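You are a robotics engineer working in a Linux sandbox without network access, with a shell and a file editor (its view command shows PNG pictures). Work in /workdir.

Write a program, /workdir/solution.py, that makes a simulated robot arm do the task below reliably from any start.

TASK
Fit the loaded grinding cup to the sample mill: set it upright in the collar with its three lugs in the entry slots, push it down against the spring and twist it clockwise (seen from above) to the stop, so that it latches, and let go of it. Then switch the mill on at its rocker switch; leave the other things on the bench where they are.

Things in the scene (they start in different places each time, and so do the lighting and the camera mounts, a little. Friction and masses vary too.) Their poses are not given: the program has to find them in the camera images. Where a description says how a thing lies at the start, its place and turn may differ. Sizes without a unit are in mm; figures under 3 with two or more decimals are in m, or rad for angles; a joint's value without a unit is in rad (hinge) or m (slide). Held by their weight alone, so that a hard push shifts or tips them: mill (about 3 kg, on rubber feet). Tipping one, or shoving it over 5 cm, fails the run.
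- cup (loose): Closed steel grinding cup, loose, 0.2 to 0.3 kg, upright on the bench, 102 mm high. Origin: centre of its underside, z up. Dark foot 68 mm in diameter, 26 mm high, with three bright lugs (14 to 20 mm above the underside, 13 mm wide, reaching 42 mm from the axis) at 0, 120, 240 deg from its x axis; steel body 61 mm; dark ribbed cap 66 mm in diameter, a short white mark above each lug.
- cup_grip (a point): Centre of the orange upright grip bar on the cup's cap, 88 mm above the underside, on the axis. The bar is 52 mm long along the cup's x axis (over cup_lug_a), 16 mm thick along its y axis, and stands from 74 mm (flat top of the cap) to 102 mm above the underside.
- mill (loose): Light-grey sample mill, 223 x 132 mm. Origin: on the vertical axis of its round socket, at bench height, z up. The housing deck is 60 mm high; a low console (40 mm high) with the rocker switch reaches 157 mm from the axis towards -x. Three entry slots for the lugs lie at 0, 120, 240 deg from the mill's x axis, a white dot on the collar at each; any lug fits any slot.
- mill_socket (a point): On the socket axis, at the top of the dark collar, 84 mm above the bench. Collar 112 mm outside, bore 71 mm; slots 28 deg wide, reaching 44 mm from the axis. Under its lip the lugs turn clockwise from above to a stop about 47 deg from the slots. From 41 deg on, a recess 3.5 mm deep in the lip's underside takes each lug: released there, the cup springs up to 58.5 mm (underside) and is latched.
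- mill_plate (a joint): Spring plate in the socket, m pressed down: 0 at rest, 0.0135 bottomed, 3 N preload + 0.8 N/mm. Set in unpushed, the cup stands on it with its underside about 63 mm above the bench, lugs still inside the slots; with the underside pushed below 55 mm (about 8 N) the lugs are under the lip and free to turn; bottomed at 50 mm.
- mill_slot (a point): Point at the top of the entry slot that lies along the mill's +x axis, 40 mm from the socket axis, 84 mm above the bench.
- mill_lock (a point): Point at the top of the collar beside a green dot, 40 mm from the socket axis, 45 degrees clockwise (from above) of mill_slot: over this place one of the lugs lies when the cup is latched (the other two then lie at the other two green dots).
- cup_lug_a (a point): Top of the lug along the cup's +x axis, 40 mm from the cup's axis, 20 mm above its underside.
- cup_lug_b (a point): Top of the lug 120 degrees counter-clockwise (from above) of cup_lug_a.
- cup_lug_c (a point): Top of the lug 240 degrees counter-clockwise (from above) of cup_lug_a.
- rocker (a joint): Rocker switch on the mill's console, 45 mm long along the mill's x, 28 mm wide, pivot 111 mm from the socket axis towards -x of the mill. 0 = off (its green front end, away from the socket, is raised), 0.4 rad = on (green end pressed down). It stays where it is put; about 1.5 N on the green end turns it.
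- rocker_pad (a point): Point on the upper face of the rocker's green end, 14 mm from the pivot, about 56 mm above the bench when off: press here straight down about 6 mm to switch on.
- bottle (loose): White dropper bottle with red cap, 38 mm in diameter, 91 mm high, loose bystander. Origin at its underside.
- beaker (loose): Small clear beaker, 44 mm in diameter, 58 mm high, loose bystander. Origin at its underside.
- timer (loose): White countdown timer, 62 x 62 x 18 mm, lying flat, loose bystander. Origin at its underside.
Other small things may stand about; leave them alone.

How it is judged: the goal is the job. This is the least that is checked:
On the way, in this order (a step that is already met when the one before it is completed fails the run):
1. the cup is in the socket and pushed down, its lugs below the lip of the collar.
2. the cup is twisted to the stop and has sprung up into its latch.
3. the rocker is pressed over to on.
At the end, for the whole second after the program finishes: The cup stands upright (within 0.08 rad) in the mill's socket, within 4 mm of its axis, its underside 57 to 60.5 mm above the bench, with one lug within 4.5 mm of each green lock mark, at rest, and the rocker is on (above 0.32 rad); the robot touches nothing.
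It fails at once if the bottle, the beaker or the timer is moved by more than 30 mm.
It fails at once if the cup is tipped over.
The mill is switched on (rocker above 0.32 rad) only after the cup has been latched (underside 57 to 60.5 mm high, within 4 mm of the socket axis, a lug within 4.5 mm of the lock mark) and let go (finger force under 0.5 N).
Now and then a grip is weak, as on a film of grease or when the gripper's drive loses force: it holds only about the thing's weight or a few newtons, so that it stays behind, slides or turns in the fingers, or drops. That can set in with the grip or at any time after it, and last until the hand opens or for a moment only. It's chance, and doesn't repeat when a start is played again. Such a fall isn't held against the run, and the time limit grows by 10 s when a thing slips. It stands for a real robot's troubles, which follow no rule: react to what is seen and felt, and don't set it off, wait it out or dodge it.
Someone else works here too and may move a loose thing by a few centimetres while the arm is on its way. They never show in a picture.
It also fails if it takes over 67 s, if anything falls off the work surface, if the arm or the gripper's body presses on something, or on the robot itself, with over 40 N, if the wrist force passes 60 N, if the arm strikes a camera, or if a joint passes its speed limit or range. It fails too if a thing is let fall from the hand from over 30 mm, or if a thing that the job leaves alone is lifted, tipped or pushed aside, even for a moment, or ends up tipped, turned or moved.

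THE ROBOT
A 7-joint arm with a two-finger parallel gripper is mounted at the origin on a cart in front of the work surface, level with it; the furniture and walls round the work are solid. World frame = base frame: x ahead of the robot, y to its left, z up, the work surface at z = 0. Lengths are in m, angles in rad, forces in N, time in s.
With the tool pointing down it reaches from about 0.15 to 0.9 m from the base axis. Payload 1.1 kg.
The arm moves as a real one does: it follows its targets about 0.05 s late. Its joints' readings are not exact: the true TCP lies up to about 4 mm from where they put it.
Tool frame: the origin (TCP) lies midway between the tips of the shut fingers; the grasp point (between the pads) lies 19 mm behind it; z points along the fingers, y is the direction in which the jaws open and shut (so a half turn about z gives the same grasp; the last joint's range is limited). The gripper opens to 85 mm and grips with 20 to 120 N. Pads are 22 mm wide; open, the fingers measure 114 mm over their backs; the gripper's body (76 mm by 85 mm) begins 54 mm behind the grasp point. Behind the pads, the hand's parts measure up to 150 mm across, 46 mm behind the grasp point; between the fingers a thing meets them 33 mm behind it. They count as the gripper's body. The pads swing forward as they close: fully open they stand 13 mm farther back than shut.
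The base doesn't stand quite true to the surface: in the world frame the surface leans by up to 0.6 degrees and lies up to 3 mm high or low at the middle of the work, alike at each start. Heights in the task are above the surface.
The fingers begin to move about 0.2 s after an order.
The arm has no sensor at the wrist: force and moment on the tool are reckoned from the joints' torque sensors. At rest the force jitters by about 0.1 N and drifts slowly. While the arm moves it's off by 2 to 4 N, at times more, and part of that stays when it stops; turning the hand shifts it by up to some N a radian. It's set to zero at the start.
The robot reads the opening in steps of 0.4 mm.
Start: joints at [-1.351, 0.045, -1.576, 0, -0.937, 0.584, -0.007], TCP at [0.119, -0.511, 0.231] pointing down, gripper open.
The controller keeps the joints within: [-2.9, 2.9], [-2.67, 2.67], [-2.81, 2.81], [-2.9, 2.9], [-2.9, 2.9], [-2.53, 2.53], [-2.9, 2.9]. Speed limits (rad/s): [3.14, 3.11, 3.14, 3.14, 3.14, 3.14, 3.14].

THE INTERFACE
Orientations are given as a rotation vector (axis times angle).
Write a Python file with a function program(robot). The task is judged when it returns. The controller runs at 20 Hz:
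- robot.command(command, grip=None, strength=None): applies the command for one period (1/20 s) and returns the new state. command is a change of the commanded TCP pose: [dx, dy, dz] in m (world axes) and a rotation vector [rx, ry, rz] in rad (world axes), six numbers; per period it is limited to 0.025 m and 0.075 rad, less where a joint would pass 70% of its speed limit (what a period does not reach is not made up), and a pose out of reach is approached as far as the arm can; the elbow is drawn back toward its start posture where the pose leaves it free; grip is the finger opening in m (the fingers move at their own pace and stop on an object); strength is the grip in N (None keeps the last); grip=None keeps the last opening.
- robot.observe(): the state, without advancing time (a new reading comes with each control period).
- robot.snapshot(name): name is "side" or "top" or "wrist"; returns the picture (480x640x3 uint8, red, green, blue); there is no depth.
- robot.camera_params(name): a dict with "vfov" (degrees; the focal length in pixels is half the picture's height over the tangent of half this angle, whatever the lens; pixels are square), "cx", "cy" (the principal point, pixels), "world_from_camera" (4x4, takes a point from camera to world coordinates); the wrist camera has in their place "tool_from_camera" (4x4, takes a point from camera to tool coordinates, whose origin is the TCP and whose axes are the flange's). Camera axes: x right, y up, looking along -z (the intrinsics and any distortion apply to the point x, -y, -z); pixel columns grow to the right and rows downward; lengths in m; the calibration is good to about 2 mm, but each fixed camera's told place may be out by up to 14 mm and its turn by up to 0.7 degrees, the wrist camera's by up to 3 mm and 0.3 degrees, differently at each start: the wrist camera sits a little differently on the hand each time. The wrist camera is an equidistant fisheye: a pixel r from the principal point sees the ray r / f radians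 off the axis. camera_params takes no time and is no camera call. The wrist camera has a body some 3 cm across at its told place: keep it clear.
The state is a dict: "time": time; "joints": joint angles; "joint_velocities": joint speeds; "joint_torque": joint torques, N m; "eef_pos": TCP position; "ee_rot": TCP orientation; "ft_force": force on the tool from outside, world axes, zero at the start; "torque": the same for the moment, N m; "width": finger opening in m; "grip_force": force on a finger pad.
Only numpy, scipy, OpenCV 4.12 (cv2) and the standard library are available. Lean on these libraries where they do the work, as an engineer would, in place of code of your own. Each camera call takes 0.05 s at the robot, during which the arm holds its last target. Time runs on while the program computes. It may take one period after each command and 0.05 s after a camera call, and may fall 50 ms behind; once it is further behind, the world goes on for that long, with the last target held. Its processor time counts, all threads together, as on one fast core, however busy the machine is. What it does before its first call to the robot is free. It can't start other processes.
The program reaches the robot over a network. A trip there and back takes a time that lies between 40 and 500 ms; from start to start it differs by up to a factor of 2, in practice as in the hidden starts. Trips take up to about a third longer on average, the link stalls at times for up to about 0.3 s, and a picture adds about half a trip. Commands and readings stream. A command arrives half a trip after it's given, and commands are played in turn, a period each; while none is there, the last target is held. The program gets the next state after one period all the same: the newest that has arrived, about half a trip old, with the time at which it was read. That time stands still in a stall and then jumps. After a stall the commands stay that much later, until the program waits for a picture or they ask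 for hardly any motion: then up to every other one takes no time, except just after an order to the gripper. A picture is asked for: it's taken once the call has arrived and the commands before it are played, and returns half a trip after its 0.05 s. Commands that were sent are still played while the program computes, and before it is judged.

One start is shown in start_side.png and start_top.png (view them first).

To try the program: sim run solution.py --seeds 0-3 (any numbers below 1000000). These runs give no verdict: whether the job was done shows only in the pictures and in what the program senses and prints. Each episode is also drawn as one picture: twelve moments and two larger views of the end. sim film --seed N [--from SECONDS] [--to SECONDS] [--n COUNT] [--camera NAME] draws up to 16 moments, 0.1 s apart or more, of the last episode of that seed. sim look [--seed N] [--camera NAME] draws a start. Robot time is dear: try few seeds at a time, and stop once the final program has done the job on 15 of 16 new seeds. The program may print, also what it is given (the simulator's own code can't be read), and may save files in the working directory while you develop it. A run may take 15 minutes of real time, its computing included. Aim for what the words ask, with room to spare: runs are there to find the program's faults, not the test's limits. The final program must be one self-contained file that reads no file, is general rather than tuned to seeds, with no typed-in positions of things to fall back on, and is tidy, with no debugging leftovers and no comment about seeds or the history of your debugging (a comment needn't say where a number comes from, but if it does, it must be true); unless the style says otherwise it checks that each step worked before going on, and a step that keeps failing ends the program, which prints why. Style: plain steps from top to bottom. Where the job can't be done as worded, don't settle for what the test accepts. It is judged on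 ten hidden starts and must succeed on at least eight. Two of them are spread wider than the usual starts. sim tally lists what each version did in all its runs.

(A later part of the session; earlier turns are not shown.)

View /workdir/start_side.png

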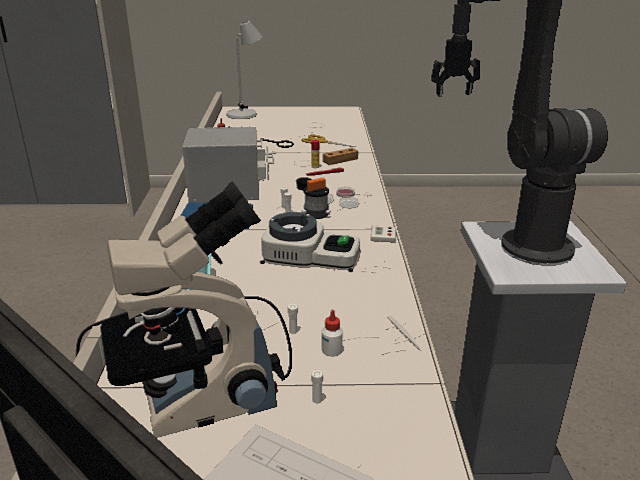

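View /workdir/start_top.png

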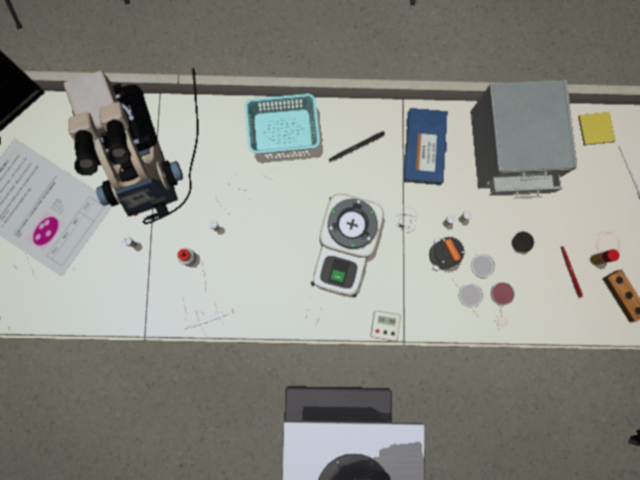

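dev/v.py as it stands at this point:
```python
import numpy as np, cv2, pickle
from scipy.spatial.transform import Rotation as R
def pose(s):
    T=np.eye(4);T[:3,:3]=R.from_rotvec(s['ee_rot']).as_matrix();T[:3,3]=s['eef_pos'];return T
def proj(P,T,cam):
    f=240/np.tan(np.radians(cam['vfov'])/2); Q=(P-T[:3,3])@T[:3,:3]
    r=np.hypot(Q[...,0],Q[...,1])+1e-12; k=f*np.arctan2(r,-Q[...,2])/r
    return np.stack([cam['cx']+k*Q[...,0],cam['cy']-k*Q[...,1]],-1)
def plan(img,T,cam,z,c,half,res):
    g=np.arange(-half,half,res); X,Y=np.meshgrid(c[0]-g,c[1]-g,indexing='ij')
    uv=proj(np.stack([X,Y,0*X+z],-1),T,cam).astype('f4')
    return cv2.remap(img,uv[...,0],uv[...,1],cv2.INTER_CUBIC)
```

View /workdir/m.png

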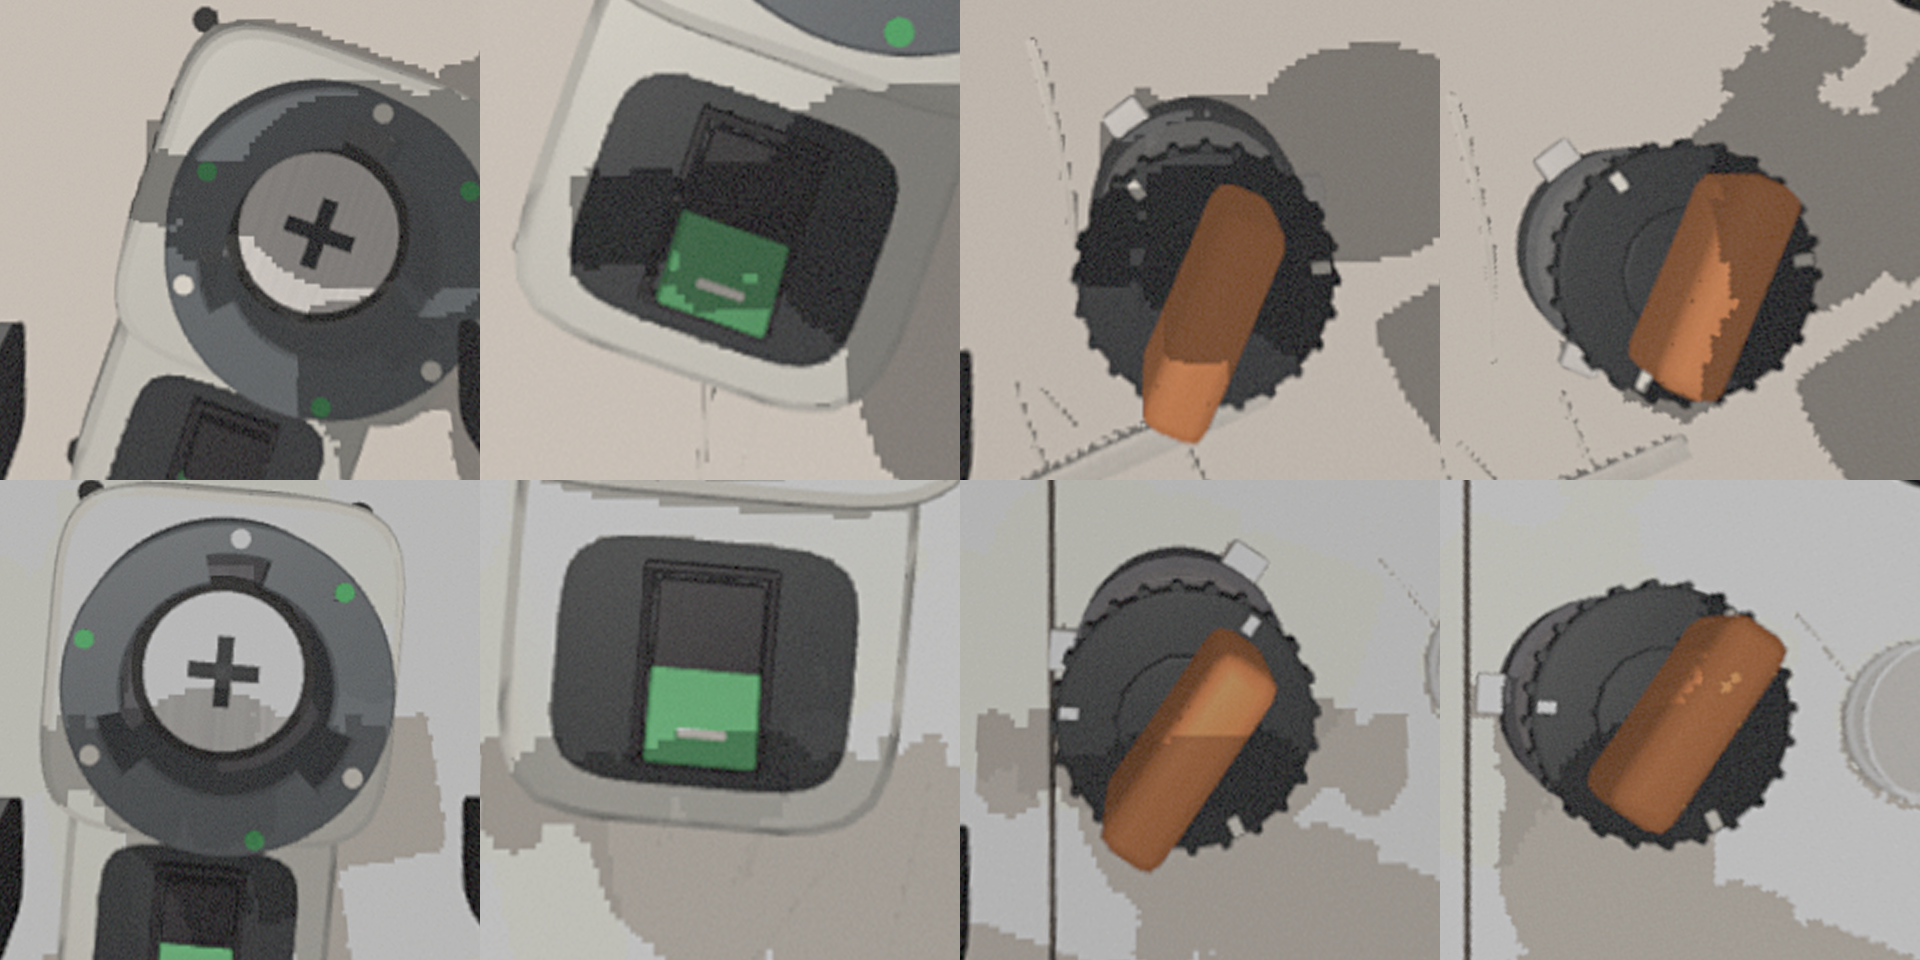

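```bash
cd /workdir; cat > dev/d.py <<'E'
import sys;sys.path.insert(0,'dev')
from v import *
from scipy.optimize import least_squares
np.set_printoptions(precision=2,suppress=True,linewidth=150)
def hit(uv,T,cam,z):
    f=240/np.tan(np.radians(cam['vfov'])/2); x=(uv[:,0]-cam['cx'])/f;y=(cam['cy']-uv[:,1])/f;a=np.hypot(x,y)+1e-12
    d=np.stack([x*np.sin(a)/a,y*np.sin(a)/a,-np.cos(a)],-1)@T[:3,:3].T
    return T[:3,3]+d*((z-T[2,3])/d[:,2])[:,None]
def spots(img,size,lo,hi,th=.45):
    g=cv2.GaussianBlur(img.astype('f4'),(0,0),.7)
    L=np.log(g[...,1]+8)
    th_=cv2.morphologyEx(L,cv2.MORPH_TOPHAT,cv2.getStructuringElement(cv2.MORPH_ELLIPSE,(size,size)))
    return th_
if __name__=='__main__':
  rows=[]
  for f in ('3121','-1618'):
    d=pickle.load(open(f'dev/p1_{f}.pkl','rb'));P={n:i for n,i,s in d['pics']}
    rows.append(np.hstack([np.clip(spots(P[n],19,0,0)*200,0,255)[100:400,180:560] for n in('m16','m16a','m16b','c13','c13a')]))
    im=P['m16'];
    for p in ([(438,201),(329,289),(449,325),(342,231),(477,242),(395,342),(420,195),(335,280),(460,260)] if f=='3121' else [(362,169),(280,284),(274,224),(364,323),(380,170),(300,310)]): print(im[p[1],p[0]])
  cv2.imwrite('m.png',np.vstack(rows).astype('u1'))
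E
python3 dev/d.py
```

View /workdir/m.png

```text
[105 102  96]
[195 187 175]
[103  99  93]
[30 70 41]
[25 69 37]
[28 70 38]
[37 42 43]
[61 63 64]
[34 36 37]
[161 162 162]
[129 125 118]
[ 54 129  69]
[34 83 45]
[78 81 84]
[44 44 49]
```

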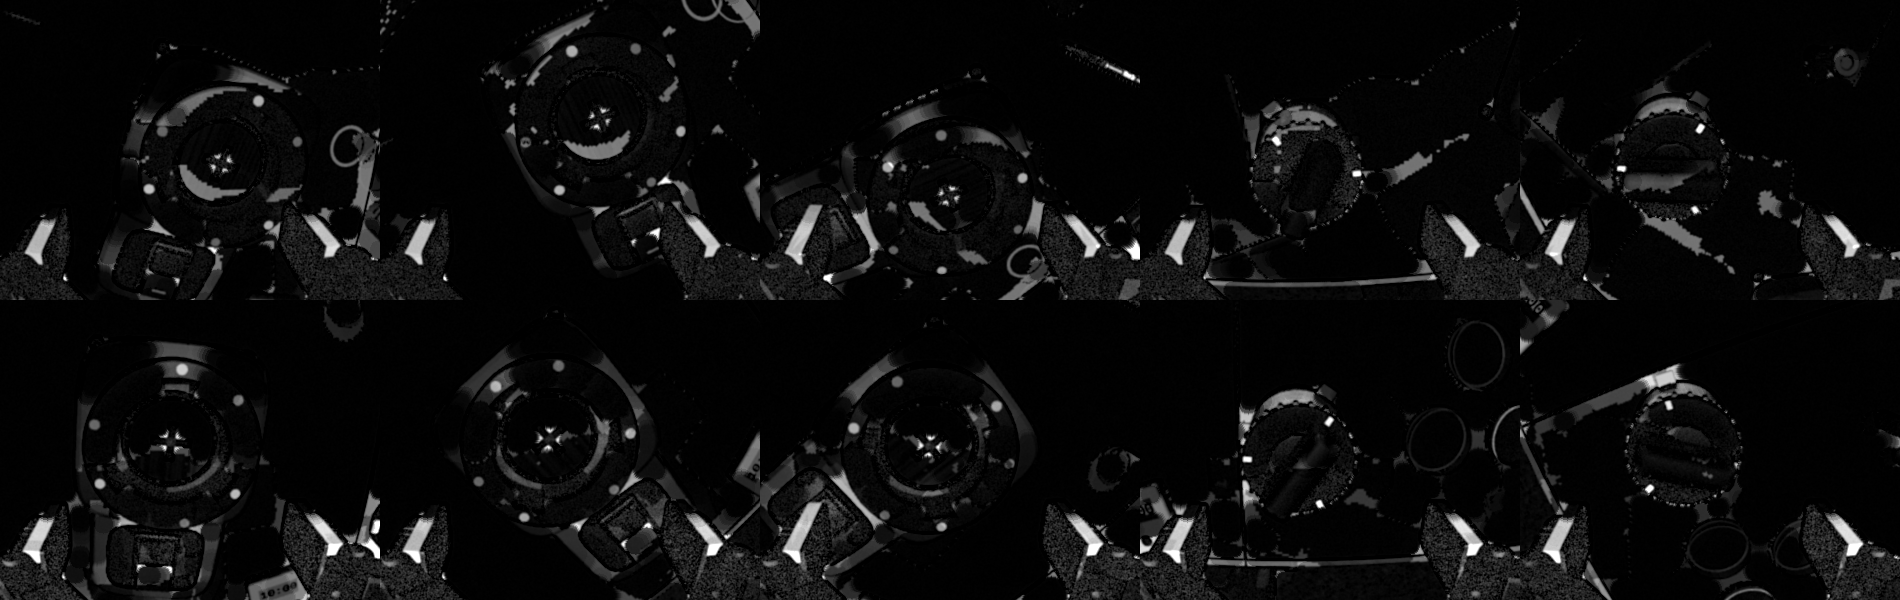

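```bash
cd /workdir; cat > dev/e.py <<'E'
from d import *
def blobs(score,th,lo,hi):
    n,l,st,c=cv2.connectedComponentsWithStats((score>th).astype('u1'));out=[]
    for k in range(1,n):
        if lo<=st[k,4]<=hi:
            x,y,w,h=st[k,:4]; x0,y0=max(x-2,0),max(y-2,0); p=score[y0:y+h+2,x0:x+w+2]
            pk=np.percentile(score[l==k],70)
            m=cv2.moments(np.clip((p/pk-.3)/.4,0,1).astype('f4')); out.append((x0+m['m10']/m['m00'],y0+m['m01']/m['m00']))
    return np.array(out).reshape(-1,2)
def green(img):
    g=cv2.GaussianBlur(img.astype('f4'),(0,0),.8)+6
    return np.log(g[...,1]/np.maximum(g[...,0],g[...,2]))
for f in ('3121','-1618'):
    d=pickle.load(open(f'dev/p1_{f}.pkl','rb'));cam=d['cams']['wrist'];C=cam['tool_from_camera']
    obs=[]
    for n,im,s in d['pics'][:5]:
        T=pose(s)@C; uv=blobs(green(im),.25,15,400); P=hit(uv,T,cam,.084)
        k=np.linalg.norm(P[:,:2]-d['rock']-[.12,0],axis=1)<.085; uv=uv[k];P=P[k]
        c=P.mean(0); a=np.arctan2(*(P-c).T[[1,0]]); o=np.argsort((a+np.radians(105))%(2*np.pi)); uv=uv[o]
        def model(q,r=.0505):
            t=q[3]+np.radians([-45,75,195]); return np.c_[q[0]+r*np.cos(t),q[1]+r*np.sin(t),q[2]+0*t]
        if len(uv)!=3: print(n,len(uv));continue
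        r=least_squares(lambda q:(proj(model(q),T,cam)-uv).ravel(),[*c,0])
        print(n,r.x[:3]*1e3,np.degrees(r.x[3]),r.fun); obs.append((pose(s),uv))
    def res(q):
        D=np.eye(4);D[:3,:3]=R.from_rotvec(q[7:10]).as_matrix();C2=C@D;C2[:3,3]+=q[4:7]
        M=model(q,q[10]); M[:,2]+=(M[:,:2]-q[:2])@q[11:13]
        return np.r_[np.concatenate([(proj(M,T@C2,cam)-uv).ravel()/.2 for T,uv in obs]),q[4:7]/.002,q[7:10]/.003,q[11:13]/.01]
    r=least_squares(res,np.r_[r.x,np.zeros(6),.0505,0,0],x_scale=.001);print(r.x*1e3,'\n',r.fun[:-8]*.2)
E
python3 dev/e.py
```

```text
m22 2
m16 2
m16a [613.33  63.67  84.49] -19.302137446347995 [-0.27  0.06  0.07 -0.27  0.22  0.25]
m16b 2
m11 2
[ 680.85   59.23  287.06 -336.95    0.      0.      0.     -0.67   -0.62   -0.18    3.53   10.11   -0.35] 
 [-0.06  0.02  0.   -0.06  0.06  0.05]
m22 [557.39  94.39  84.92] -4.954051986167544 [-0.1  -0.06  0.1  -0.06  0.    0.13]
m16 [557.88  94.53  85.46] -4.954386996948279 [-0.18 -0.11  0.17 -0.11  0.01  0.25]
m16a [556.84  95.49  84.98] -4.911122418628851 [-0.16 -0.05  0.13 -0.15  0.05  0.2 ]
m16b [558.91  94.62  85.32] -4.997427721028029 [-0.12 -0.15  0.16 -0.03 -0.06  0.19]
m11 4
[558.28  95.96  84.25 -86.06   0.22  -1.04  -0.     2.77   1.77   0.39  50.7   10.69  -0.48] 
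 [ 0.02 -0.15 -0.12 -0.1  -0.04  0.05 -0.21  0.15  0.11  0.12 -0.1   0.07 -0.02 -0.15  0.06 -0.03  0.08  0.04  0.08  0.02  0.05  0.02  0.06 -0.07]
```

```bash
cd /workdir; python3 -c "
import sys;sys.path.insert(0,'dev')
from d import *
d=pickle.load(open('dev/p1_3121.pkl','rb'))
for p,r,s in d['log'][55:215]+d['log'][-28:]: print('%.2f'%s['time'],p*1e3,(s['eef_pos']-p)*1e3,np.degrees((R.from_rotvec(s['ee_rot'])*R.from_rotvec(r).inv()).as_rotvec()),s['ft_force'],s['torque'],'%.4f %.1f'%(s['width'],s['grip_force']))
"; python3 -c "import matplotlib; print(matplotlib.__version__)"
```

```text
2.93 [553.2   -6.88 228.14] [-26.53 -34.64   2.66] [ 0.01  0.14 -3.43] [-2.85 -0.1  -0.63] [-0.05  0.51  0.12] 0.0853 0.0
2.98 [562.08   5.94 227.19] [-25.78 -33.52   2.54] [ 0.01  0.15 -3.31] [-4.81 -0.4  -1.18] [-0.12  0.85  0.2 ] 0.0853 0.0
3.03 [570.58  18.19 226.27] [-24.87 -32.23   2.38] [ 0.    0.15 -3.17] [-3.02 -0.86 -1.52] [-0.2   0.55  0.12] 0.0853 0.0
3.08 [578.64  29.82 225.4 ] [-23.85 -30.76   2.21] [ 0.    0.15 -3.02] [-3.37 -1.18 -1.33] [-0.27  0.61  0.14] 0.0853 0.0
3.13 [586.23  40.76 224.59] [-22.7  -29.11   2.04] [-0.    0.16 -2.86] [-4.42 -3.21 -1.41] [-0.63  0.77  0.12] 0.0853 0.0
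3.17 [593.3   50.96 223.83] [-22.8  -29.27   2.01] [-0.    0.16 -2.88] [-4.73 -1.51 -0.36] [-0.28  0.8   0.19] 0.0853 0.0
3.23 [599.81  60.36 223.13] [-20.08 -25.37   1.65] [-0.01  0.17 -2.53] [-4.18 -1.9  -0.12] [-0.32  0.73  0.16] 0.0853 0.0
3.28 [605.74  68.91 222.49] [-18.62 -23.29   1.42] [-0.01  0.17 -2.38] [-5.18 -0.87  0.01] [-0.17  0.87  0.21] 0.0853 0.0
3.33 [611.04  76.56 221.92] [-17.04 -21.08   1.21] [-0.01  0.17 -2.16] [-5.   -1.05 -0.73] [-0.24  0.89  0.22] 0.0853 0.0
3.38 [615.7   83.28 221.42] [-15.41 -18.75   0.99] [-0.02  0.17 -1.92] [-4.45 -1.71 -0.21] [-0.32  0.77  0.19] 0.0853 0.0
3.43 [619.69  89.03 220.99] [-13.69 -16.32   0.76] [-0.02  0.18 -1.68] [-6.05 -1.79 -1.81] [-0.41  1.1   0.25] 0.0853 0.0
3.48 [622.97  93.77 220.64] [-12.69 -14.95   0.64] [-0.02  0.17 -1.54] [-6.27 -0.64  0.29] [-0.13  1.08  0.29] 0.0853 0.0
3.53 [625.55  97.49 220.36] [ -9.79 -11.23   0.44] [-0.02  0.15 -1.15] [-5.76  0.15 -1.07] [-0.06  1.03  0.27] 0.0853 0.0
3.58 [627.4  100.16 220.16] [-7.55 -8.63  0.39] [-0.01  0.1  -0.88] [-5.37 -1.   -0.98] [-0.23  0.97  0.25] 0.0853 0.0
3.63 [628.51 101.76 220.04] [-5.3  -6.02  0.38] [-0.    0.06 -0.62] [-4.79 -2.9  -2.22] [-0.62  0.86  0.18] 0.0853 0.0
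3.67 [628.89 102.3  220.  ] [-3.49 -3.85  0.35] [ 0.    0.03 -0.4 ] [-5.34 -1.45 -1.57] [-0.37  0.95  0.23] 0.0853 0.0
3.73 [628.89 102.3  220.  ] [-1.39 -1.29  0.3 ] [ 0.    0.   -0.13] [-4.74 -1.43 -2.35] [-0.38  0.86  0.21] 0.0853 0.0
3.78 [628.89 102.3  220.  ] [-0.47 -0.22  0.31] [ 0.01 -0.01 -0.03] [-5.02 -1.96 -1.89] [-0.42  0.89  0.21] 0.0853 0.0
3.83 [628.89 102.3  220.  ] [-0.25 -0.1   0.4 ] [ 0.01 -0.02 -0.  ] [-5.24 -2.62 -1.57] [-0.5   0.91  0.23] 0.0853 0.0
3.88 [628.89 102.3  220.  ] [-0.31 -0.1   0.37] [ 0.01 -0.01  0.  ] [-5.35 -2.5  -1.88] [-0.49  0.93  0.24] 0.0853 0.0
3.93 [628.89 102.3  220.  ] [-0.31 -0.1   0.39] [ 0.   -0.01  0.  ] [-5.48 -2.36 -1.94] [-0.46  0.96  0.23] 0.0853 0.0
3.98 [628.89 102.3  220.  ] [-0.22 -0.08  0.41] [ 0.01 -0.02  0.01] [-5.38 -2.27 -1.57] [-0.45  0.95  0.23] 0.0853 0.0
4.03 [628.89 102.3  220.  ] [-0.1  -0.06  0.43] [ 0.01 -0.04  0.01] [-5.55 -1.93 -1.42] [-0.41  0.95  0.23] 0.0853 0.0
4.08 [628.89 102.3  220.  ] [-0.05 -0.06  0.44] [ 0.01 -0.04  0.01] [-5.53 -1.93 -1.56] [-0.4   0.96  0.23] 0.0853 0.0
4.13 [628.89 102.3  220.  ] [-0.01 -0.06  0.44] [ 0.01 -0.05  0.01] [-5.33 -2.11 -1.37] [-0.4   0.94  0.23] 0.0853 0.0
4.17 [628.89 102.3  220.  ] [ 0.01 -0.05  0.44] [ 0.01 -0.05  0.01] [-5.46 -1.77 -1.51] [-0.38  0.92  0.24] 0.0853 0.0
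4.23 [628.89 102.3  220.  ] [ 0.05 -0.05  0.46] [ 0.01 -0.06  0.01] [-5.25 -1.89 -1.55] [-0.39  0.94  0.23] 0.0853 0.0
4.28 [628.89 102.3  220.  ] [ 0.07 -0.04  0.45] [ 0.01 -0.06  0.01] [-5.25 -1.87 -1.7 ] [-0.38  0.92  0.23] 0.0853 0.0
4.49 [628.89 102.3  215.98] [ 0.01 -0.04  4.49] [ 0.01 -0.05  0.02] [-5.51 -1.9  -1.95] [-0.43  0.94  0.22] 0.0853 0.0
4.55 [628.89 102.3  205.  ] [ 0.03 -0.05 15.48] [ 0.01 -0.05  0.02] [-5.58 -1.92 -1.78] [-0.43  0.97  0.24] 0.0853 0.0
4.60 [628.89 102.3  190.  ] [ 0.49  0.02 30.38] [ 0.02 -0.12  0.02] [-6.06 -1.99 -0.3 ] [-0.43  1.02  0.23] 0.0853 0.0
4.65 [628.89 102.3  175.  ] [ 2.56  0.34 41.34] [ 0.08 -0.51  0.02] [-5.83 -2.3   1.15] [-0.5   1.04  0.24] 0.0853 0.0
4.70 [628.89 102.3  164.02] [ 4.15  0.6  41.14] [ 0.13 -0.81  0.02] [-4.48 -1.01  2.29] [-0.16  0.8   0.21] 0.0853 0.0
4.75 [628.89 102.3  160.  ] [ 3.35  0.48 29.27] [ 0.11 -0.67  0.02] [-4.24 -2.62 -1.33] [-0.5   0.79  0.18] 0.0853 0.0
4.80 [628.89 102.3  160.  ] [ 1.16  0.15 13.59] [ 0.05 -0.29  0.02] [-5.54 -1.27 -2.65] [-0.28  0.98  0.25] 0.0853 0.0
4.84 [628.89 102.3  160.  ] [-0.9  -0.18  4.05] [-0.    0.06  0.02] [-5.01 -1.85 -2.49] [-0.34  0.83  0.2 ] 0.0853 0.0
4.90 [628.89 102.3  160.  ] [-2.34 -0.41 -1.31] [-0.05  0.34  0.02] [-5.69 -1.68 -2.93] [-0.34  0.92  0.22] 0.0853 0.0
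4.95 [628.89 102.3  160.  ] [-1.68 -0.31 -1.21] [-0.03  0.24  0.02] [-4.84 -1.27 -0.87] [-0.31  0.89  0.23] 0.0853 0.0
5.00 [628.89 102.3  160.  ] [-1.35 -0.25 -1.19] [-0.02  0.18  0.02] [-5.58 -1.51 -1.07] [-0.33  0.98  0.25] 0.0853 0.0
5.05 [628.89 102.3  160.  ] [-1.29 -0.24 -1.23] [-0.02  0.17  0.02] [-5.7  -1.62 -1.37] [-0.34  0.95  0.25] 0.0853 0.0
5.10 [628.89 102.3  160.  ] [-1.23 -0.24 -1.27] [-0.02  0.16  0.02] [-5.72 -1.74 -1.62] [-0.35  0.99  0.25] 0.0853 0.0
5.15 [628.89 102.3  160.  ] [-1.13 -0.23 -1.23] [-0.02  0.14  0.02] [-5.85 -1.8  -1.61] [-0.38  1.01  0.25] 0.0853 0.0
5.19 [628.89 102.3  160.  ] [-1.   -0.2  -1.13] [-0.01  0.12  0.02] [-5.99 -2.13 -1.13] [-0.41  1.02  0.25] 0.0853 0.0
5.25 [628.89 102.3  160.  ] [-0.76 -0.19 -0.95] [-0.01  0.09  0.01] [-6.03 -2.22 -1.26] [-0.43  1.02  0.24] 0.0853 0.0
5.29 [628.89 102.3  160.  ] [-0.57 -0.24 -0.8 ] [-0.02  0.07  0.02] [-5.82 -2.01 -1.05] [-0.39  1.    0.24] 0.0853 0.0
5.35 [628.89 102.3  160.  ] [-0.37 -0.3  -0.63] [-0.03  0.04  0.02] [-5.71 -1.61 -1.25] [-0.37  1.    0.24] 0.0853 0.0
5.56 [628.89 102.3  160.  ] [-0.03 -0.25 -0.25] [-0.02 -0.01  0.25] [-5.69 -1.98 -1.42] [-0.4   1.01  0.23] 0.0853 0.0
5.61 [628.89 102.3  160.  ] [ 0.05 -0.24 -0.02] [-0.02 -0.04  0.95] [-5.83 -1.8  -1.31] [-0.39  1.01  0.25] 0.0853 0.0
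5.66 [628.89 102.3  160.  ] [ 0.13 -0.23  0.22] [-0.02 -0.06  2.05] [-5.63 -2.06 -1.5 ] [-0.41  1.    0.26] 0.0853 0.0
5.71 [628.89 102.3  160.  ] [ 0.18 -0.22  0.39] [-0.01 -0.08  3.12] [-5.11 -2.53 -1.68] [-0.52  0.89  0.22] 0.0853 0.0
5.76 [628.89 102.3  160.  ] [ 0.24 -0.21  0.53] [-0.01 -0.09  4.18] [-5.2  -1.65 -1.39] [-0.33  0.91  0.22] 0.0853 0.0
5.81 [628.89 102.3  160.  ] [ 0.27 -0.21  0.59] [-0.01 -0.1   5.16] [-5.5  -0.65 -1.82] [-0.23  0.99  0.26] 0.0853 0.0
5.86 [628.89 102.3  160.  ] [ 0.29 -0.19  0.62] [-0.01 -0.1   6.05] [-4.4  -0.7  -1.32] [-0.2   0.77  0.17] 0.0853 0.0
5.91 [628.89 102.3  160.  ] [ 0.29 -0.2   0.61] [-0.01 -0.1   6.81] [-4.6  -1.67 -0.95] [-0.33  0.79  0.17] 0.0853 0.0
5.96 [628.89 102.3  160.  ] [ 0.29 -0.19  0.63] [-0.01 -0.1   7.43] [-4.32 -2.42 -1.08] [-0.48  0.74  0.14] 0.0853 0.0
6.01 [628.89 102.3  160.  ] [ 0.31 -0.19  0.63] [-0.01 -0.11  7.91] [-4.32 -0.26 -1.62] [-0.12  0.76  0.17] 0.0853 0.0
6.06 [628.89 102.3  160.  ] [ 0.33 -0.2   0.66] [-0.01 -0.11  8.22] [-4.46 -0.06 -1.5 ] [-0.08  0.81  0.2 ] 0.0853 0.0
6.11 [628.89 102.3  160.  ] [ 0.35 -0.17  0.68] [-0.01 -0.11  8.37] [-4.6   0.63 -2.13] [0.02 0.85 0.2 ] 0.0853 0.0
6.16 [628.89 102.3  160.  ] [ 0.38 -0.19  0.71] [-0.02 -0.11  8.35] [-4.25  0.57 -1.79] [0.03 0.79 0.18] 0.0853 0.0
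6.20 [628.89 102.3  160.  ] [ 0.41 -0.31  0.73] [-0.03 -0.12  8.71] [-2.71 -0.57 -1.19] [-0.15  0.5   0.09] 0.0853 0.0
6.25 [628.89 102.3  160.  ] [ 0.46 -0.39  0.78] [-0.04 -0.12  8.34] [-3.61 -0.53 -1.71] [-0.15  0.67  0.1 ] 0.0853 0.0
6.30 [628.89 102.3  160.  ] [ 0.49 -0.39  0.8 ] [-0.04 -0.13  7.81] [-3.61  0.54 -1.39] [0.04 0.66 0.13] 0.0853 0.0
6.36 [628.89 102.3  160.  ] [ 0.53 -0.4   0.84] [-0.04 -0.13  6.64] [-2.76  0.29 -0.78] [0.04 0.5  0.11] 0.0853 0.0
6.41 [628.89 102.3  160.  ] [ 0.55 -0.4   0.86] [-0.04 -0.13  5.85] [-2.79 -0.29 -0.55] [-0.07  0.5   0.06] 0.0853 0.0
6.45 [628.89 102.3  160.  ] [ 0.57 -0.42  0.88] [-0.05 -0.14  5.33] [-3.2   0.44 -0.44] [0.06 0.54 0.1 ] 0.0853 0.0
6.51 [628.89 102.3  160.  ] [ 0.61 -0.43  0.92] [-0.05 -0.14  3.93] [-3.68  0.12 -0.15] [0.02 0.61 0.13] 0.0853 0.0
6.56 [628.89 102.3  160.  ] [ 0.63 -0.44  0.94] [-0.05 -0.14  2.84] [-3.66  0.07 -0.88] [0.02 0.64 0.11] 0.0853 0.0
6.60 [628.89 102.3  160.  ] [ 0.65 -0.43  0.95] [-0.05 -0.15  1.9 ] [-3.18  0.13 -0.34] [0.02 0.57 0.09] 0.0853 0.0
6.66 [628.89 102.3  160.  ] [ 0.66 -0.44  0.97] [-0.04 -0.15  0.75] [-3.11  1.19 -0.42] [0.18 0.54 0.12] 0.0853 0.0
6.70 [628.89 102.3  160.  ] [ 0.67 -0.45  0.97] [-0.04 -0.15  0.3 ] [-2.96  1.5  -0.8 ] [0.23 0.53 0.15] 0.0853 0.0
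6.76 [628.89 102.3  160.  ] [ 0.67 -0.45  0.98] [-0.04 -0.15  0.06] [-3.28  1.52 -0.78] [0.24 0.59 0.13] 0.0853 0.0
6.80 [628.89 102.3  160.  ] [ 0.69 -0.44  1.  ] [-0.04 -0.15  0.03] [-3.38  1.54 -0.77] [0.23 0.61 0.14] 0.0853 0.0
6.86 [628.89 102.3  160.  ] [ 0.67 -0.44  0.97] [-0.04 -0.15  0.01] [-3.53  1.52 -1.02] [0.23 0.61 0.14] 0.0853 0.0
6.91 [628.89 102.3  160.  ] [ 0.67 -0.44  0.98] [-0.04 -0.15  0.01] [-3.46  1.63 -0.99] [0.26 0.62 0.15] 0.0853 0.0
6.96 [628.89 102.3  160.  ] [ 0.68 -0.44  1.  ] [-0.04 -0.15  0.  ] [-3.43  1.57 -0.97] [0.26 0.63 0.16] 0.0853 0.0
7.01 [628.89 102.3  160.  ] [ 0.69 -0.44  0.99] [-0.04 -0.15  0.  ] [-3.39  1.45 -0.91] [0.25 0.62 0.14] 0.0853 0.0
7.06 [628.89 102.3  160.  ] [ 0.7  -0.44  1.01] [-0.04 -0.15 -0.  ] [-3.39  1.57 -0.98] [0.26 0.63 0.13] 0.0853 0.0
7.10 [628.89 102.3  160.  ] [ 0.7  -0.44  1.01] [-0.04 -0.15 -0.  ] [-3.32  1.72 -1.  ] [0.25 0.63 0.14] 0.0853 0.0
7.16 [628.89 102.3  160.  ] [ 0.54 -0.47  0.99] [-0.05 -0.13 -0.01] [-3.37  1.6  -0.67] [0.27 0.6  0.15] 0.0853 0.0
7.20 [628.89 102.3  160.  ] [ 0.44 -0.49  0.97] [-0.05 -0.12 -0.01] [-3.21  1.93 -0.91] [0.31 0.58 0.17] 0.0853 0.0
7.42 [628.89 102.3  160.  ] [ 0.25 -0.51  0.95] [-0.05 -0.09 -0.12] [-3.06  1.53 -1.22] [0.24 0.56 0.14] 0.0853 0.0
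7.47 [628.89 102.3  160.  ] [ 0.22 -0.52  0.93] [-0.05 -0.09 -0.45] [-2.84  1.46 -1.2 ] [0.22 0.55 0.13] 0.0853 0.0
7.53 [628.89 102.3  160.  ] [ 0.21 -0.51  0.94] [-0.05 -0.09 -1.01] [-2.82  1.51 -1.06] [0.24 0.51 0.14] 0.0853 0.0
7.58 [628.89 102.3  160.  ] [ 0.18 -0.52  0.92] [-0.05 -0.08 -1.52] [-2.81  1.76 -1.17] [0.25 0.54 0.14] 0.0853 0.0
7.62 [628.89 102.3  160.  ] [ 0.17 -0.53  0.93] [-0.05 -0.08 -2.02] [-2.44  1.89 -1.63] [0.27 0.47 0.14] 0.0853 0.0
7.67 [628.89 102.3  160.  ] [ 0.17 -0.52  0.93] [-0.05 -0.08 -2.64] [-2.16  2.04 -1.49] [0.32 0.41 0.15] 0.0853 0.0
7.72 [628.89 102.3  160.  ] [ 0.15 -0.53  0.92] [-0.05 -0.08 -3.  ] [-2.31  1.87 -1.99] [0.29 0.45 0.14] 0.0853 0.0
7.78 [628.89 102.3  160.  ] [ 0.15 -0.52  0.92] [-0.05 -0.08 -3.49] [-1.92  2.39 -1.67] [0.38 0.38 0.14] 0.0853 0.0
7.83 [628.89 102.3  160.  ] [ 0.15 -0.53  0.92] [-0.05 -0.08 -3.96] [-2.45  1.18 -1.39] [0.17 0.46 0.1 ] 0.0853 0.0
7.88 [628.89 102.3  160.  ] [ 0.15 -0.52  0.92] [-0.05 -0.08 -4.41] [-1.92  1.14 -0.65] [0.17 0.34 0.09] 0.0853 0.0
7.92 [628.89 102.3  160.  ] [ 0.14 -0.52  0.92] [-0.05 -0.08 -4.83] [-1.9   0.62 -1.76] [0.05 0.39 0.09] 0.0853 0.0
7.97 [628.89 102.3  160.  ] [ 0.15 -0.51  0.92] [-0.05 -0.08 -5.24] [-3.02 -0.12 -0.93] [-0.04  0.55  0.08] 0.0853 0.0
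8.03 [628.89 102.3  160.  ] [ 0.15 -0.52  0.93] [-0.05 -0.08 -5.62] [-3.09  0.49 -0.6 ] [0.1  0.56 0.14] 0.0853 0.0
8.07 [628.89 102.3  160.  ] [ 0.14 -0.53  0.92] [-0.05 -0.08 -5.97] [-2.34  0.94 -0.87] [0.1  0.45 0.11] 0.0853 0.0
8.12 [628.89 102.3  160.  ] [ 0.15 -0.53  0.93] [-0.05 -0.08 -6.29] [-3.14  0.8  -0.51] [0.12 0.54 0.13] 0.0853 0.0
8.18 [628.89 102.3  160.  ] [ 0.14 -0.52  0.92] [-0.05 -0.08 -6.58] [-3.58  0.   -0.79] [-0.05  0.65  0.12] 0.0853 0.0
8.22 [628.89 102.3  160.  ] [ 0.14 -0.5   0.92] [-0.05 -0.08 -6.84] [-4.75 -0.44  0.19] [-0.07  0.8   0.17] 0.0853 0.0
8.28 [628.89 102.3  160.  ] [ 0.14 -0.53  0.91] [-0.05 -0.08 -7.07] [-4.81 -0.75  0.29] [-0.11  0.83  0.17] 0.0853 0.0
8.32 [628.89 102.3  160.  ] [ 0.15 -0.53  0.92] [-0.05 -0.08 -7.26] [-5.1  -1.98  1.14] [-0.26  0.83  0.16] 0.0853 0.0
8.38 [628.89 102.3  160.  ] [ 0.15 -0.52  0.93] [-0.05 -0.08 -7.42] [-5.2  -1.84 -0.37] [-0.32  0.89  0.16] 0.0853 0.0
8.43 [628.89 102.3  160.  ] [ 0.15 -0.53  0.94] [-0.05 -0.08 -7.54] [-5.37 -1.34 -0.17] [-0.2   0.95  0.2 ] 0.0853 0.0
8.47 [628.89 102.3  160.  ] [ 0.16 -0.51  0.92] [-0.05 -0.08 -7.62] [-4.04 -1.69 -0.58] [-0.3   0.7   0.16] 0.0853 0.0
8.53 [628.89 102.3  160.  ] [ 0.14 -0.51  0.92] [-0.05 -0.08 -7.66] [-4.55 -1.72 -0.94] [-0.34  0.77  0.17] 0.0853 0.0
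8.57 [628.89 102.3  160.  ] [ 0.14 -0.53  0.92] [-0.05 -0.08 -8.21] [-4.65 -0.92 -0.34] [-0.18  0.8   0.18] 0.0853 0.0
8.62 [628.89 102.3  160.  ] [ 0.14 -0.52  0.92] [-0.05 -0.08 -8.18] [-5.01 -2.73 -1.34] [-0.51  0.88  0.19] 0.0853 0.0
8.68 [628.89 102.3  160.  ] [ 0.14 -0.53  0.91] [-0.05 -0.08 -7.58] [-5.25 -2.23 -0.82] [-0.39  0.89  0.22] 0.0853 0.0
8.72 [628.89 102.3  160.  ] [ 0.14 -0.52  0.93] [-0.05 -0.08 -7.48] [-5.09 -2.23 -0.57] [-0.41  0.9   0.23] 0.0853 0.0
8.77 [628.89 102.3  160.  ] [ 0.14 -0.54  0.92] [-0.05 -0.08 -7.89] [-4.52 -2.38 -1.52] [-0.48  0.8   0.23] 0.0853 0.0
8.82 [628.89 102.3  160.  ] [ 0.14 -0.54  0.91] [-0.05 -0.08 -7.59] [-5.21 -1.8  -1.33] [-0.36  0.88  0.25] 0.0853 0.0
8.88 [628.89 102.3  160.  ] [ 0.15 -0.52  0.93] [-0.05 -0.08 -7.43] [-5.28 -1.95 -1.18] [-0.35  0.91  0.26] 0.0853 0.0
8.92 [628.89 102.3  160.  ] [ 0.14 -0.52  0.92] [-0.05 -0.08 -7.68] [-5.34 -2.95 -0.49] [-0.51  0.9   0.26] 0.0853 0.0
8.97 [628.89 102.3  160.  ] [ 0.15 -0.53  0.92] [-0.05 -0.08 -6.9 ] [-5.44 -4.69 -0.39] [-0.79  0.93  0.3 ] 0.0853 0.0
9.03 [628.89 102.3  160.  ] [ 0.16 -0.52  0.92] [-0.05 -0.08 -6.58] [-6.93 -4.8  -1.05] [-0.87  1.19  0.37] 0.0853 0.0
9.07 [628.89 102.3  160.  ] [ 0.15 -0.53  0.92] [-0.05 -0.08 -6.22] [-6.66 -5.12 -0.92] [-0.91  1.12  0.37] 0.0853 0.0
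9.12 [628.89 102.3  160.  ] [ 0.16 -0.53  0.93] [-0.05 -0.08 -5.83] [-6.2  -4.19 -0.66] [-0.78  1.05  0.35] 0.0853 0.0
9.17 [628.89 102.3  160.  ] [ 0.14 -0.53  0.92] [-0.05 -0.08 -5.8 ] [-5.51 -3.74 -0.71] [-0.67  0.92  0.3 ] 0.0853 0.0
9.22 [628.89 102.3  160.  ] [ 0.15 -0.53  0.92] [-0.05 -0.08 -4.97] [-6.25 -4.55  0.32] [-0.77  1.08  0.36] 0.0853 0.0
9.28 [628.89 102.3  160.  ] [ 0.15 -0.53  0.94] [-0.05 -0.08 -4.5 ] [-5.76 -3.91  1.16] [-0.63  1.01  0.32] 0.0853 0.0
9.32 [628.89 102.3  160.  ] [ 0.15 -0.53  0.92] [-0.05 -0.08 -4.02] [-5.07 -3.87  0.35] [-0.64  0.86  0.29] 0.0853 0.0
9.38 [628.89 102.3  160.  ] [ 0.15 -0.52  0.93] [-0.05 -0.08 -3.51] [-4.11 -3.76 -0.58] [-0.65  0.72  0.26] 0.0853 0.0
9.43 [628.89 102.3  160.  ] [ 0.14 -0.51  0.92] [-0.05 -0.08 -2.98] [-5.6  -4.67 -1.16] [-0.87  0.94  0.34] 0.0853 0.0
9.45 [628.89 102.3  160.  ] [ 0.14 -0.52  0.92] [-0.05 -0.08 -3.07] [-5.52 -4.46 -1.1 ] [-0.81  0.93  0.33] 0.0853 0.0
9.52 [628.89 102.3  160.  ] [ 0.14 -0.51  0.91] [-0.05 -0.08 -2.06] [-4.48 -5.16 -1.8 ] [-0.94  0.72  0.33] 0.0853 0.0
9.57 [628.89 102.3  160.  ] [ 0.15 -0.52  0.94] [-0.05 -0.08 -1.75] [-4.94 -5.11 -1.36] [-0.93  0.8   0.33] 0.0853 0.0
9.62 [628.89 102.3  160.  ] [ 0.15 -0.52  0.93] [-0.05 -0.08 -1.42] [-4.64 -5.13 -1.21] [-0.95  0.78  0.32] 0.0853 0.0
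9.67 [628.89 102.3  160.  ] [ 0.06 -0.54  0.91] [-0.06 -0.06 -0.9 ] [-5.43 -6.26 -0.88] [-1.09  0.89  0.37] 0.0853 0.0
9.72 [628.89 102.3  160.  ] [ 0.09 -0.55  0.9 ] [-0.06 -0.07 -0.33] [-4.81 -6.49 -1.28] [-1.14  0.77  0.36] 0.0853 0.0
9.78 [628.89 102.3  160.  ] [ 0.15 -0.52  0.9 ] [-0.05 -0.08 -0.05] [-4.98 -6.63 -1.07] [-1.17  0.83  0.38] 0.0853 0.0
9.82 [628.89 102.3  160.  ] [ 0.16 -0.53  0.89] [-0.05 -0.08  0.04] [-4.71 -6.62 -1.04] [-1.16  0.79  0.35] 0.0853 0.0
9.88 [628.89 102.3  160.  ] [ 0.15 -0.55  0.9 ] [-0.05 -0.08  0.07] [-4.76 -6.41 -0.92] [-1.15  0.79  0.37] 0.0853 0.0
9.92 [628.89 102.3  160.  ] [ 0.17 -0.64  0.89] [-0.05 -0.08  0.06] [-4.77 -6.59 -0.49] [-1.15  0.8   0.37] 0.0853 0.0
9.97 [628.89 102.3  160.  ] [ 0.19 -0.77  0.89] [-0.05 -0.08  0.05] [-4.96 -6.93 -0.52] [-1.19  0.84  0.37] 0.0853 0.0
10.03 [628.89 102.3  160.  ] [ 0.2  -0.86  0.89] [-0.05 -0.08  0.04] [-5.14 -6.8  -0.95] [-1.2   0.85  0.38] 0.0853 0.0
10.07 [628.89 102.3  160.  ] [ 0.2  -0.86  0.88] [-0.04 -0.08  0.03] [-5.18 -6.69 -0.61] [-1.17  0.85  0.38] 0.0853 0.0
10.12 [628.89 102.3  160.  ] [ 0.19 -0.74  0.89] [-0.02 -0.08  0.02] [-4.8  -6.2  -0.49] [-1.1   0.8   0.35] 0.0853 0.0
10.18 [628.89 102.3  160.  ] [ 0.18 -0.64  0.9 ] [ 0.   -0.08  0.02] [-4.6  -6.52 -0.5 ] [-1.14  0.79  0.36] 0.0853 0.0
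10.22 [628.89 102.3  160.  ] [ 0.17 -0.6   0.89] [ 0.01 -0.07  0.01] [-4.79 -6.61 -0.59] [-1.16  0.8   0.36] 0.0853 0.0
10.45 [628.89 102.3  159.75] [ 0.27 -0.44  1.14] [ 0.04 -0.09  0.24] [-4.69 -6.35 -0.58] [-1.09  0.78  0.34] 0.0853 0.0
10.50 [628.89 102.3  158.99] [ 0.26 -0.42  1.89] [ 0.04 -0.09  0.93] [-4.66 -6.26 -0.47] [-1.1   0.77  0.36] 0.0853 0.0
10.55 [628.89 102.3  157.74] [ 0.27 -0.42  3.15] [ 0.05 -0.09  1.98] [-4.76 -6.14 -0.37] [-1.09  0.81  0.35] 0.0853 0.0
10.60 [628.89 102.3  156.03] [ 0.49 -0.36  4.84] [ 0.05 -0.14  2.99] [-4.43 -6.1  -0.04] [-1.06  0.78  0.35] 0.0853 0.0
10.64 [628.89 102.3  153.89] [ 0.82 -0.32  6.98] [ 0.06 -0.2   4.16] [-4.22 -6.52 -0.18] [-1.1   0.69  0.32] 0.0853 0.0
10.70 [628.89 102.3  151.37] [ 1.46 -0.22  9.48] [ 0.07 -0.32  4.89] [-4.   -5.19  0.38] [-0.88  0.73  0.3 ] 0.0853 0.0
10.75 [628.89 102.3  148.52] [ 1.72 -0.18 11.74] [ 0.08 -0.4   5.71] [-5.41 -4.81  0.52] [-0.83  0.9   0.34] 0.0853 0.0
10.80 [628.89 102.3  145.39] [ 1.72 -0.18 13.18] [ 0.08 -0.42  6.51] [-5.07 -4.39  0.42] [-0.75  0.88  0.3 ] 0.0853 0.0
10.85 [628.89 102.3  142.04] [ 1.7  -0.17 14.28] [ 0.07 -0.43  7.36] [-5.51 -3.41  1.13] [-0.53  0.94  0.29] 0.0853 0.0
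10.90 [628.89 102.3  138.56] [ 1.77 -0.16 14.96] [ 0.07 -0.44  7.88] [-4.92 -3.34 -0.29] [-0.61  0.85  0.28] 0.0853 0.0
10.95 [628.89 102.3  135.  ] [ 1.78 -0.17 15.27] [ 0.07 -0.44  8.2 ] [-4.62 -3.34 -1.65] [-0.65  0.77  0.25] 0.0853 0.0
11.00 [628.89 102.3  131.44] [ 1.72 -0.17 15.31] [ 0.07 -0.42  8.36] [-4.58 -3.09 -2.02] [-0.62  0.78  0.25] 0.0853 0.0
11.04 [628.89 102.3  127.96] [ 1.67 -0.18 15.77] [ 0.07 -0.41  8.88] [-5.15 -3.88 -0.62] [-0.69  0.85  0.27] 0.0853 0.0
11.10 [628.89 102.3  124.61] [ 1.64 -0.2  14.83] [ 0.07 -0.4   8.14] [-6.07 -4.26 -1.45] [-0.78  1.05  0.31] 0.0853 0.0
11.14 [628.89 102.3  121.48] [ 1.63 -0.18 14.96] [ 0.07 -0.4   8.32] [-6.6  -3.42 -0.2 ] [-0.58  1.1   0.31] 0.0853 0.0
11.20 [628.89 102.3  118.63] [ 1.62 -0.18 13.73] [ 0.07 -0.39  7.28] [-5.93 -2.56 -1.84] [-0.53  1.02  0.3 ] 0.0853 0.0
11.24 [628.89 102.3  116.11] [ 1.61 -0.18 13.45] [ 0.07 -0.38  7.1 ] [-6.39 -3.35 -1.59] [-0.65  1.11  0.3 ] 0.0853 0.0
11.30 [628.89 102.3  113.97] [ 1.59 -0.2  11.95] [ 0.07 -0.37  5.82] [-6.71 -2.37 -0.95] [-0.44  1.14  0.31] 0.0853 0.0
11.35 [628.89 102.3  112.26] [ 1.57 -0.2  10.88] [ 0.07 -0.36  4.91] [-6.78 -1.24 -1.42] [-0.27  1.17  0.31] 0.0853 0.0
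11.40 [628.89 102.3  111.01] [ 1.55 -0.2   9.69] [ 0.08 -0.35  3.9 ] [-5.6  -1.76 -0.62] [-0.33  0.95  0.24] 0.0853 0.0
11.45 [628.89 102.3  110.25] [ 1.53 -0.21  8.42] [ 0.08 -0.35  2.81] [-4.96 -1.86 -1.31] [-0.39  0.84  0.21] 0.0853 0.0
11.50 [628.89 102.3  110.  ] [ 1.51 -0.21  7.1 ] [ 0.08 -0.34  1.66] [-5.33 -1.59 -1.39] [-0.35  0.92  0.24] 0.0853 0.0
11.55 [628.89 102.3  110.  ] [ 1.48 -0.22  6.  ] [ 0.08 -0.33  0.71] [-4.82 -0.91 -0.93] [-0.21  0.86  0.21] 0.0853 0.0
18.87 [474.58 312.16 130.  ] [ 0.35 -0.48  0.8 ] [ 0.06 -0.08  0.01] [-3.58 -7.56 -0.54] [-1.31  0.6   0.39] 0.0853 0.0
18.92 [474.58 312.16 130.  ] [ 0.34 -0.45  0.8 ] [ 0.06 -0.08  0.01] [-3.54 -7.58 -0.66] [-1.3   0.56  0.41] 0.0853 0.0
18.97 [474.58 312.16 130.  ] [ 0.32 -0.42  0.79] [ 0.07 -0.08  0.01] [-3.54 -7.57 -0.62] [-1.34  0.56  0.41] 0.0853 0.0
19.18 [474.58 312.16 130.  ] [ 0.26 -0.32  0.79] [ 0.08 -0.07  0.  ] [-3.35 -7.52 -0.68] [-1.32  0.54  0.41] 0.0853 0.0
19.23 [474.58 312.16 130.  ] [ 0.25 -0.32  0.79] [ 0.08 -0.06  0.  ] [-3.32 -7.43 -0.52] [-1.3   0.55  0.39] 0.0853 0.0
19.28 [474.58 312.16 130.  ] [ 0.23 -0.3   0.79] [ 0.08 -0.06  0.  ] [-3.44 -7.59 -0.65] [-1.3   0.53  0.4 ] 0.0853 0.0
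19.33 [474.58 312.16 130.  ] [ 0.24 -0.31  0.8 ] [ 0.08 -0.06  0.  ] [-3.5  -7.57 -0.84] [-1.33  0.55  0.39] 0.0853 0.0
19.38 [474.58 312.16 130.  ] [ 0.24 -0.29  0.79] [ 0.09 -0.06  0.  ] [-3.5  -7.6  -0.81] [-1.32  0.54  0.4 ] 0.0853 0.0
19.43 [474.58 312.16 130.  ] [ 0.22 -0.28  0.79] [ 0.09 -0.06  0.  ] [-3.33 -7.55 -0.82] [-1.32  0.53  0.4 ] 0.0841 0.0
19.48 [474.58 312.16 130.  ] [ 0.23 -0.28  0.8 ] [ 0.09 -0.06  0.  ] [-3.36 -7.5  -0.88] [-1.31  0.53  0.4 ] 0.0764 0.0
19.53 [474.58 312.16 130.  ] [ 0.24 -0.28  0.8 ] [ 0.09 -0.06  0.  ] [-3.29 -7.54 -0.72] [-1.3   0.53  0.39] 0.0699 0.0
19.57 [474.58 312.16 130.  ] [ 0.24 -0.29  0.79] [ 0.09 -0.06  0.  ] [-3.16 -7.47 -0.73] [-1.31  0.53  0.38] 0.0641 0.0
19.62 [474.58 312.16 130.  ] [ 0.23 -0.28  0.79] [ 0.09 -0.06  0.  ] [-3.15 -7.46 -0.75] [-1.3   0.52  0.4 ] 0.0567 0.0
19.68 [474.58 312.16 130.  ] [ 0.21 -0.29  0.79] [ 0.09 -0.06  0.  ] [-3.24 -7.46 -0.63] [-1.29  0.52  0.38] 0.0479 0.0
19.73 [474.58 312.16 130.  ] [ 0.23 -0.29  0.79] [ 0.09 -0.06  0.  ] [-3.21 -7.47 -0.58] [-1.28  0.53  0.4 ] 0.0413 0.0
19.78 [474.58 312.16 130.  ] [ 0.21 -0.28  0.79] [ 0.09 -0.06  0.  ] [-3.04 -7.38 -0.53] [-1.31  0.51  0.39] 0.0320 0.0
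19.83 [474.58 312.16 130.  ] [ 0.21 -0.27  0.79] [ 0.09 -0.06  0.  ] [-3.19 -7.39 -0.58] [-1.29  0.51  0.38] 0.0243 0.0
19.88 [474.58 312.16 130.  ] [ 0.23 -0.28  0.79] [ 0.09 -0.06  0.  ] [-3.23 -7.39 -0.57] [-1.29  0.52  0.37] 0.0162 0.0
19.93 [474.58 312.16 130.  ] [ 0.22 -0.27  0.79] [ 0.09 -0.06  0.  ] [-3.25 -7.32 -0.79] [-1.29  0.53  0.39] 0.0085 0.0
19.98 [474.58 312.16 130.  ] [ 0.22 -0.27  0.79] [ 0.09 -0.06  0.  ] [-3.34 -7.52 -0.63] [-1.29  0.53  0.39] 0.0012 0.0
20.03 [474.58 312.16 130.  ] [ 0.22 -0.29  0.79] [ 0.09 -0.06 -0.  ] [-3.17 -7.5  -0.58] [-1.28  0.52  0.39] 0.0000 0.0
20.08 [474.58 312.16 130.  ] [ 0.21 -0.28  0.79] [ 0.09 -0.06  0.  ] [-3.36 -7.41 -0.58] [-1.27  0.52  0.39] 0.0000 0.0
20.13 [474.58 312.16 130.  ] [ 0.23 -0.28  0.79] [ 0.09 -0.06  0.  ] [-3.3  -7.39 -0.51] [-1.29  0.53  0.38] 0.0000 0.0
20.18 [474.58 312.16 130.  ] [ 0.21 -0.29  0.78] [ 0.09 -0.06  0.  ] [-3.18 -7.4  -0.62] [-1.27  0.53  0.38] 0.0000 0.0
20.23 [474.58 312.16 130.  ] [ 0.22 -0.27  0.79] [ 0.09 -0.06  0.  ] [-3.14 -7.48 -0.64] [-1.26  0.52  0.39] 0.0000 0.0
20.28 [474.58 312.16 130.  ] [ 0.22 -0.28  0.79] [ 0.09 -0.06  0.  ] [-3.35 -7.53 -0.56] [-1.29  0.51  0.38] 0.0000 0.0
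20.33 [474.58 312.16 130.  ] [ 0.22 -0.28  0.78] [ 0.09 -0.06  0.  ] [-3.22 -7.39 -0.54] [-1.29  0.53  0.39] 0.0000 0.0
20.38 [474.58 312.16 130.  ] [ 0.22 -0.29  0.78] [ 0.09 -0.06  0.  ] [-3.19 -7.42 -0.58] [-1.29  0.52  0.38] 0.0000 0.0
Traceback (most recent call last):
  File "<string>", line 1, in <module>
    import matplotlib; print(matplotlib.__version__)
    ^^^^^^^^^^^^^^^^^
ModuleNotFoundError: No module named 'matplotlib'
```

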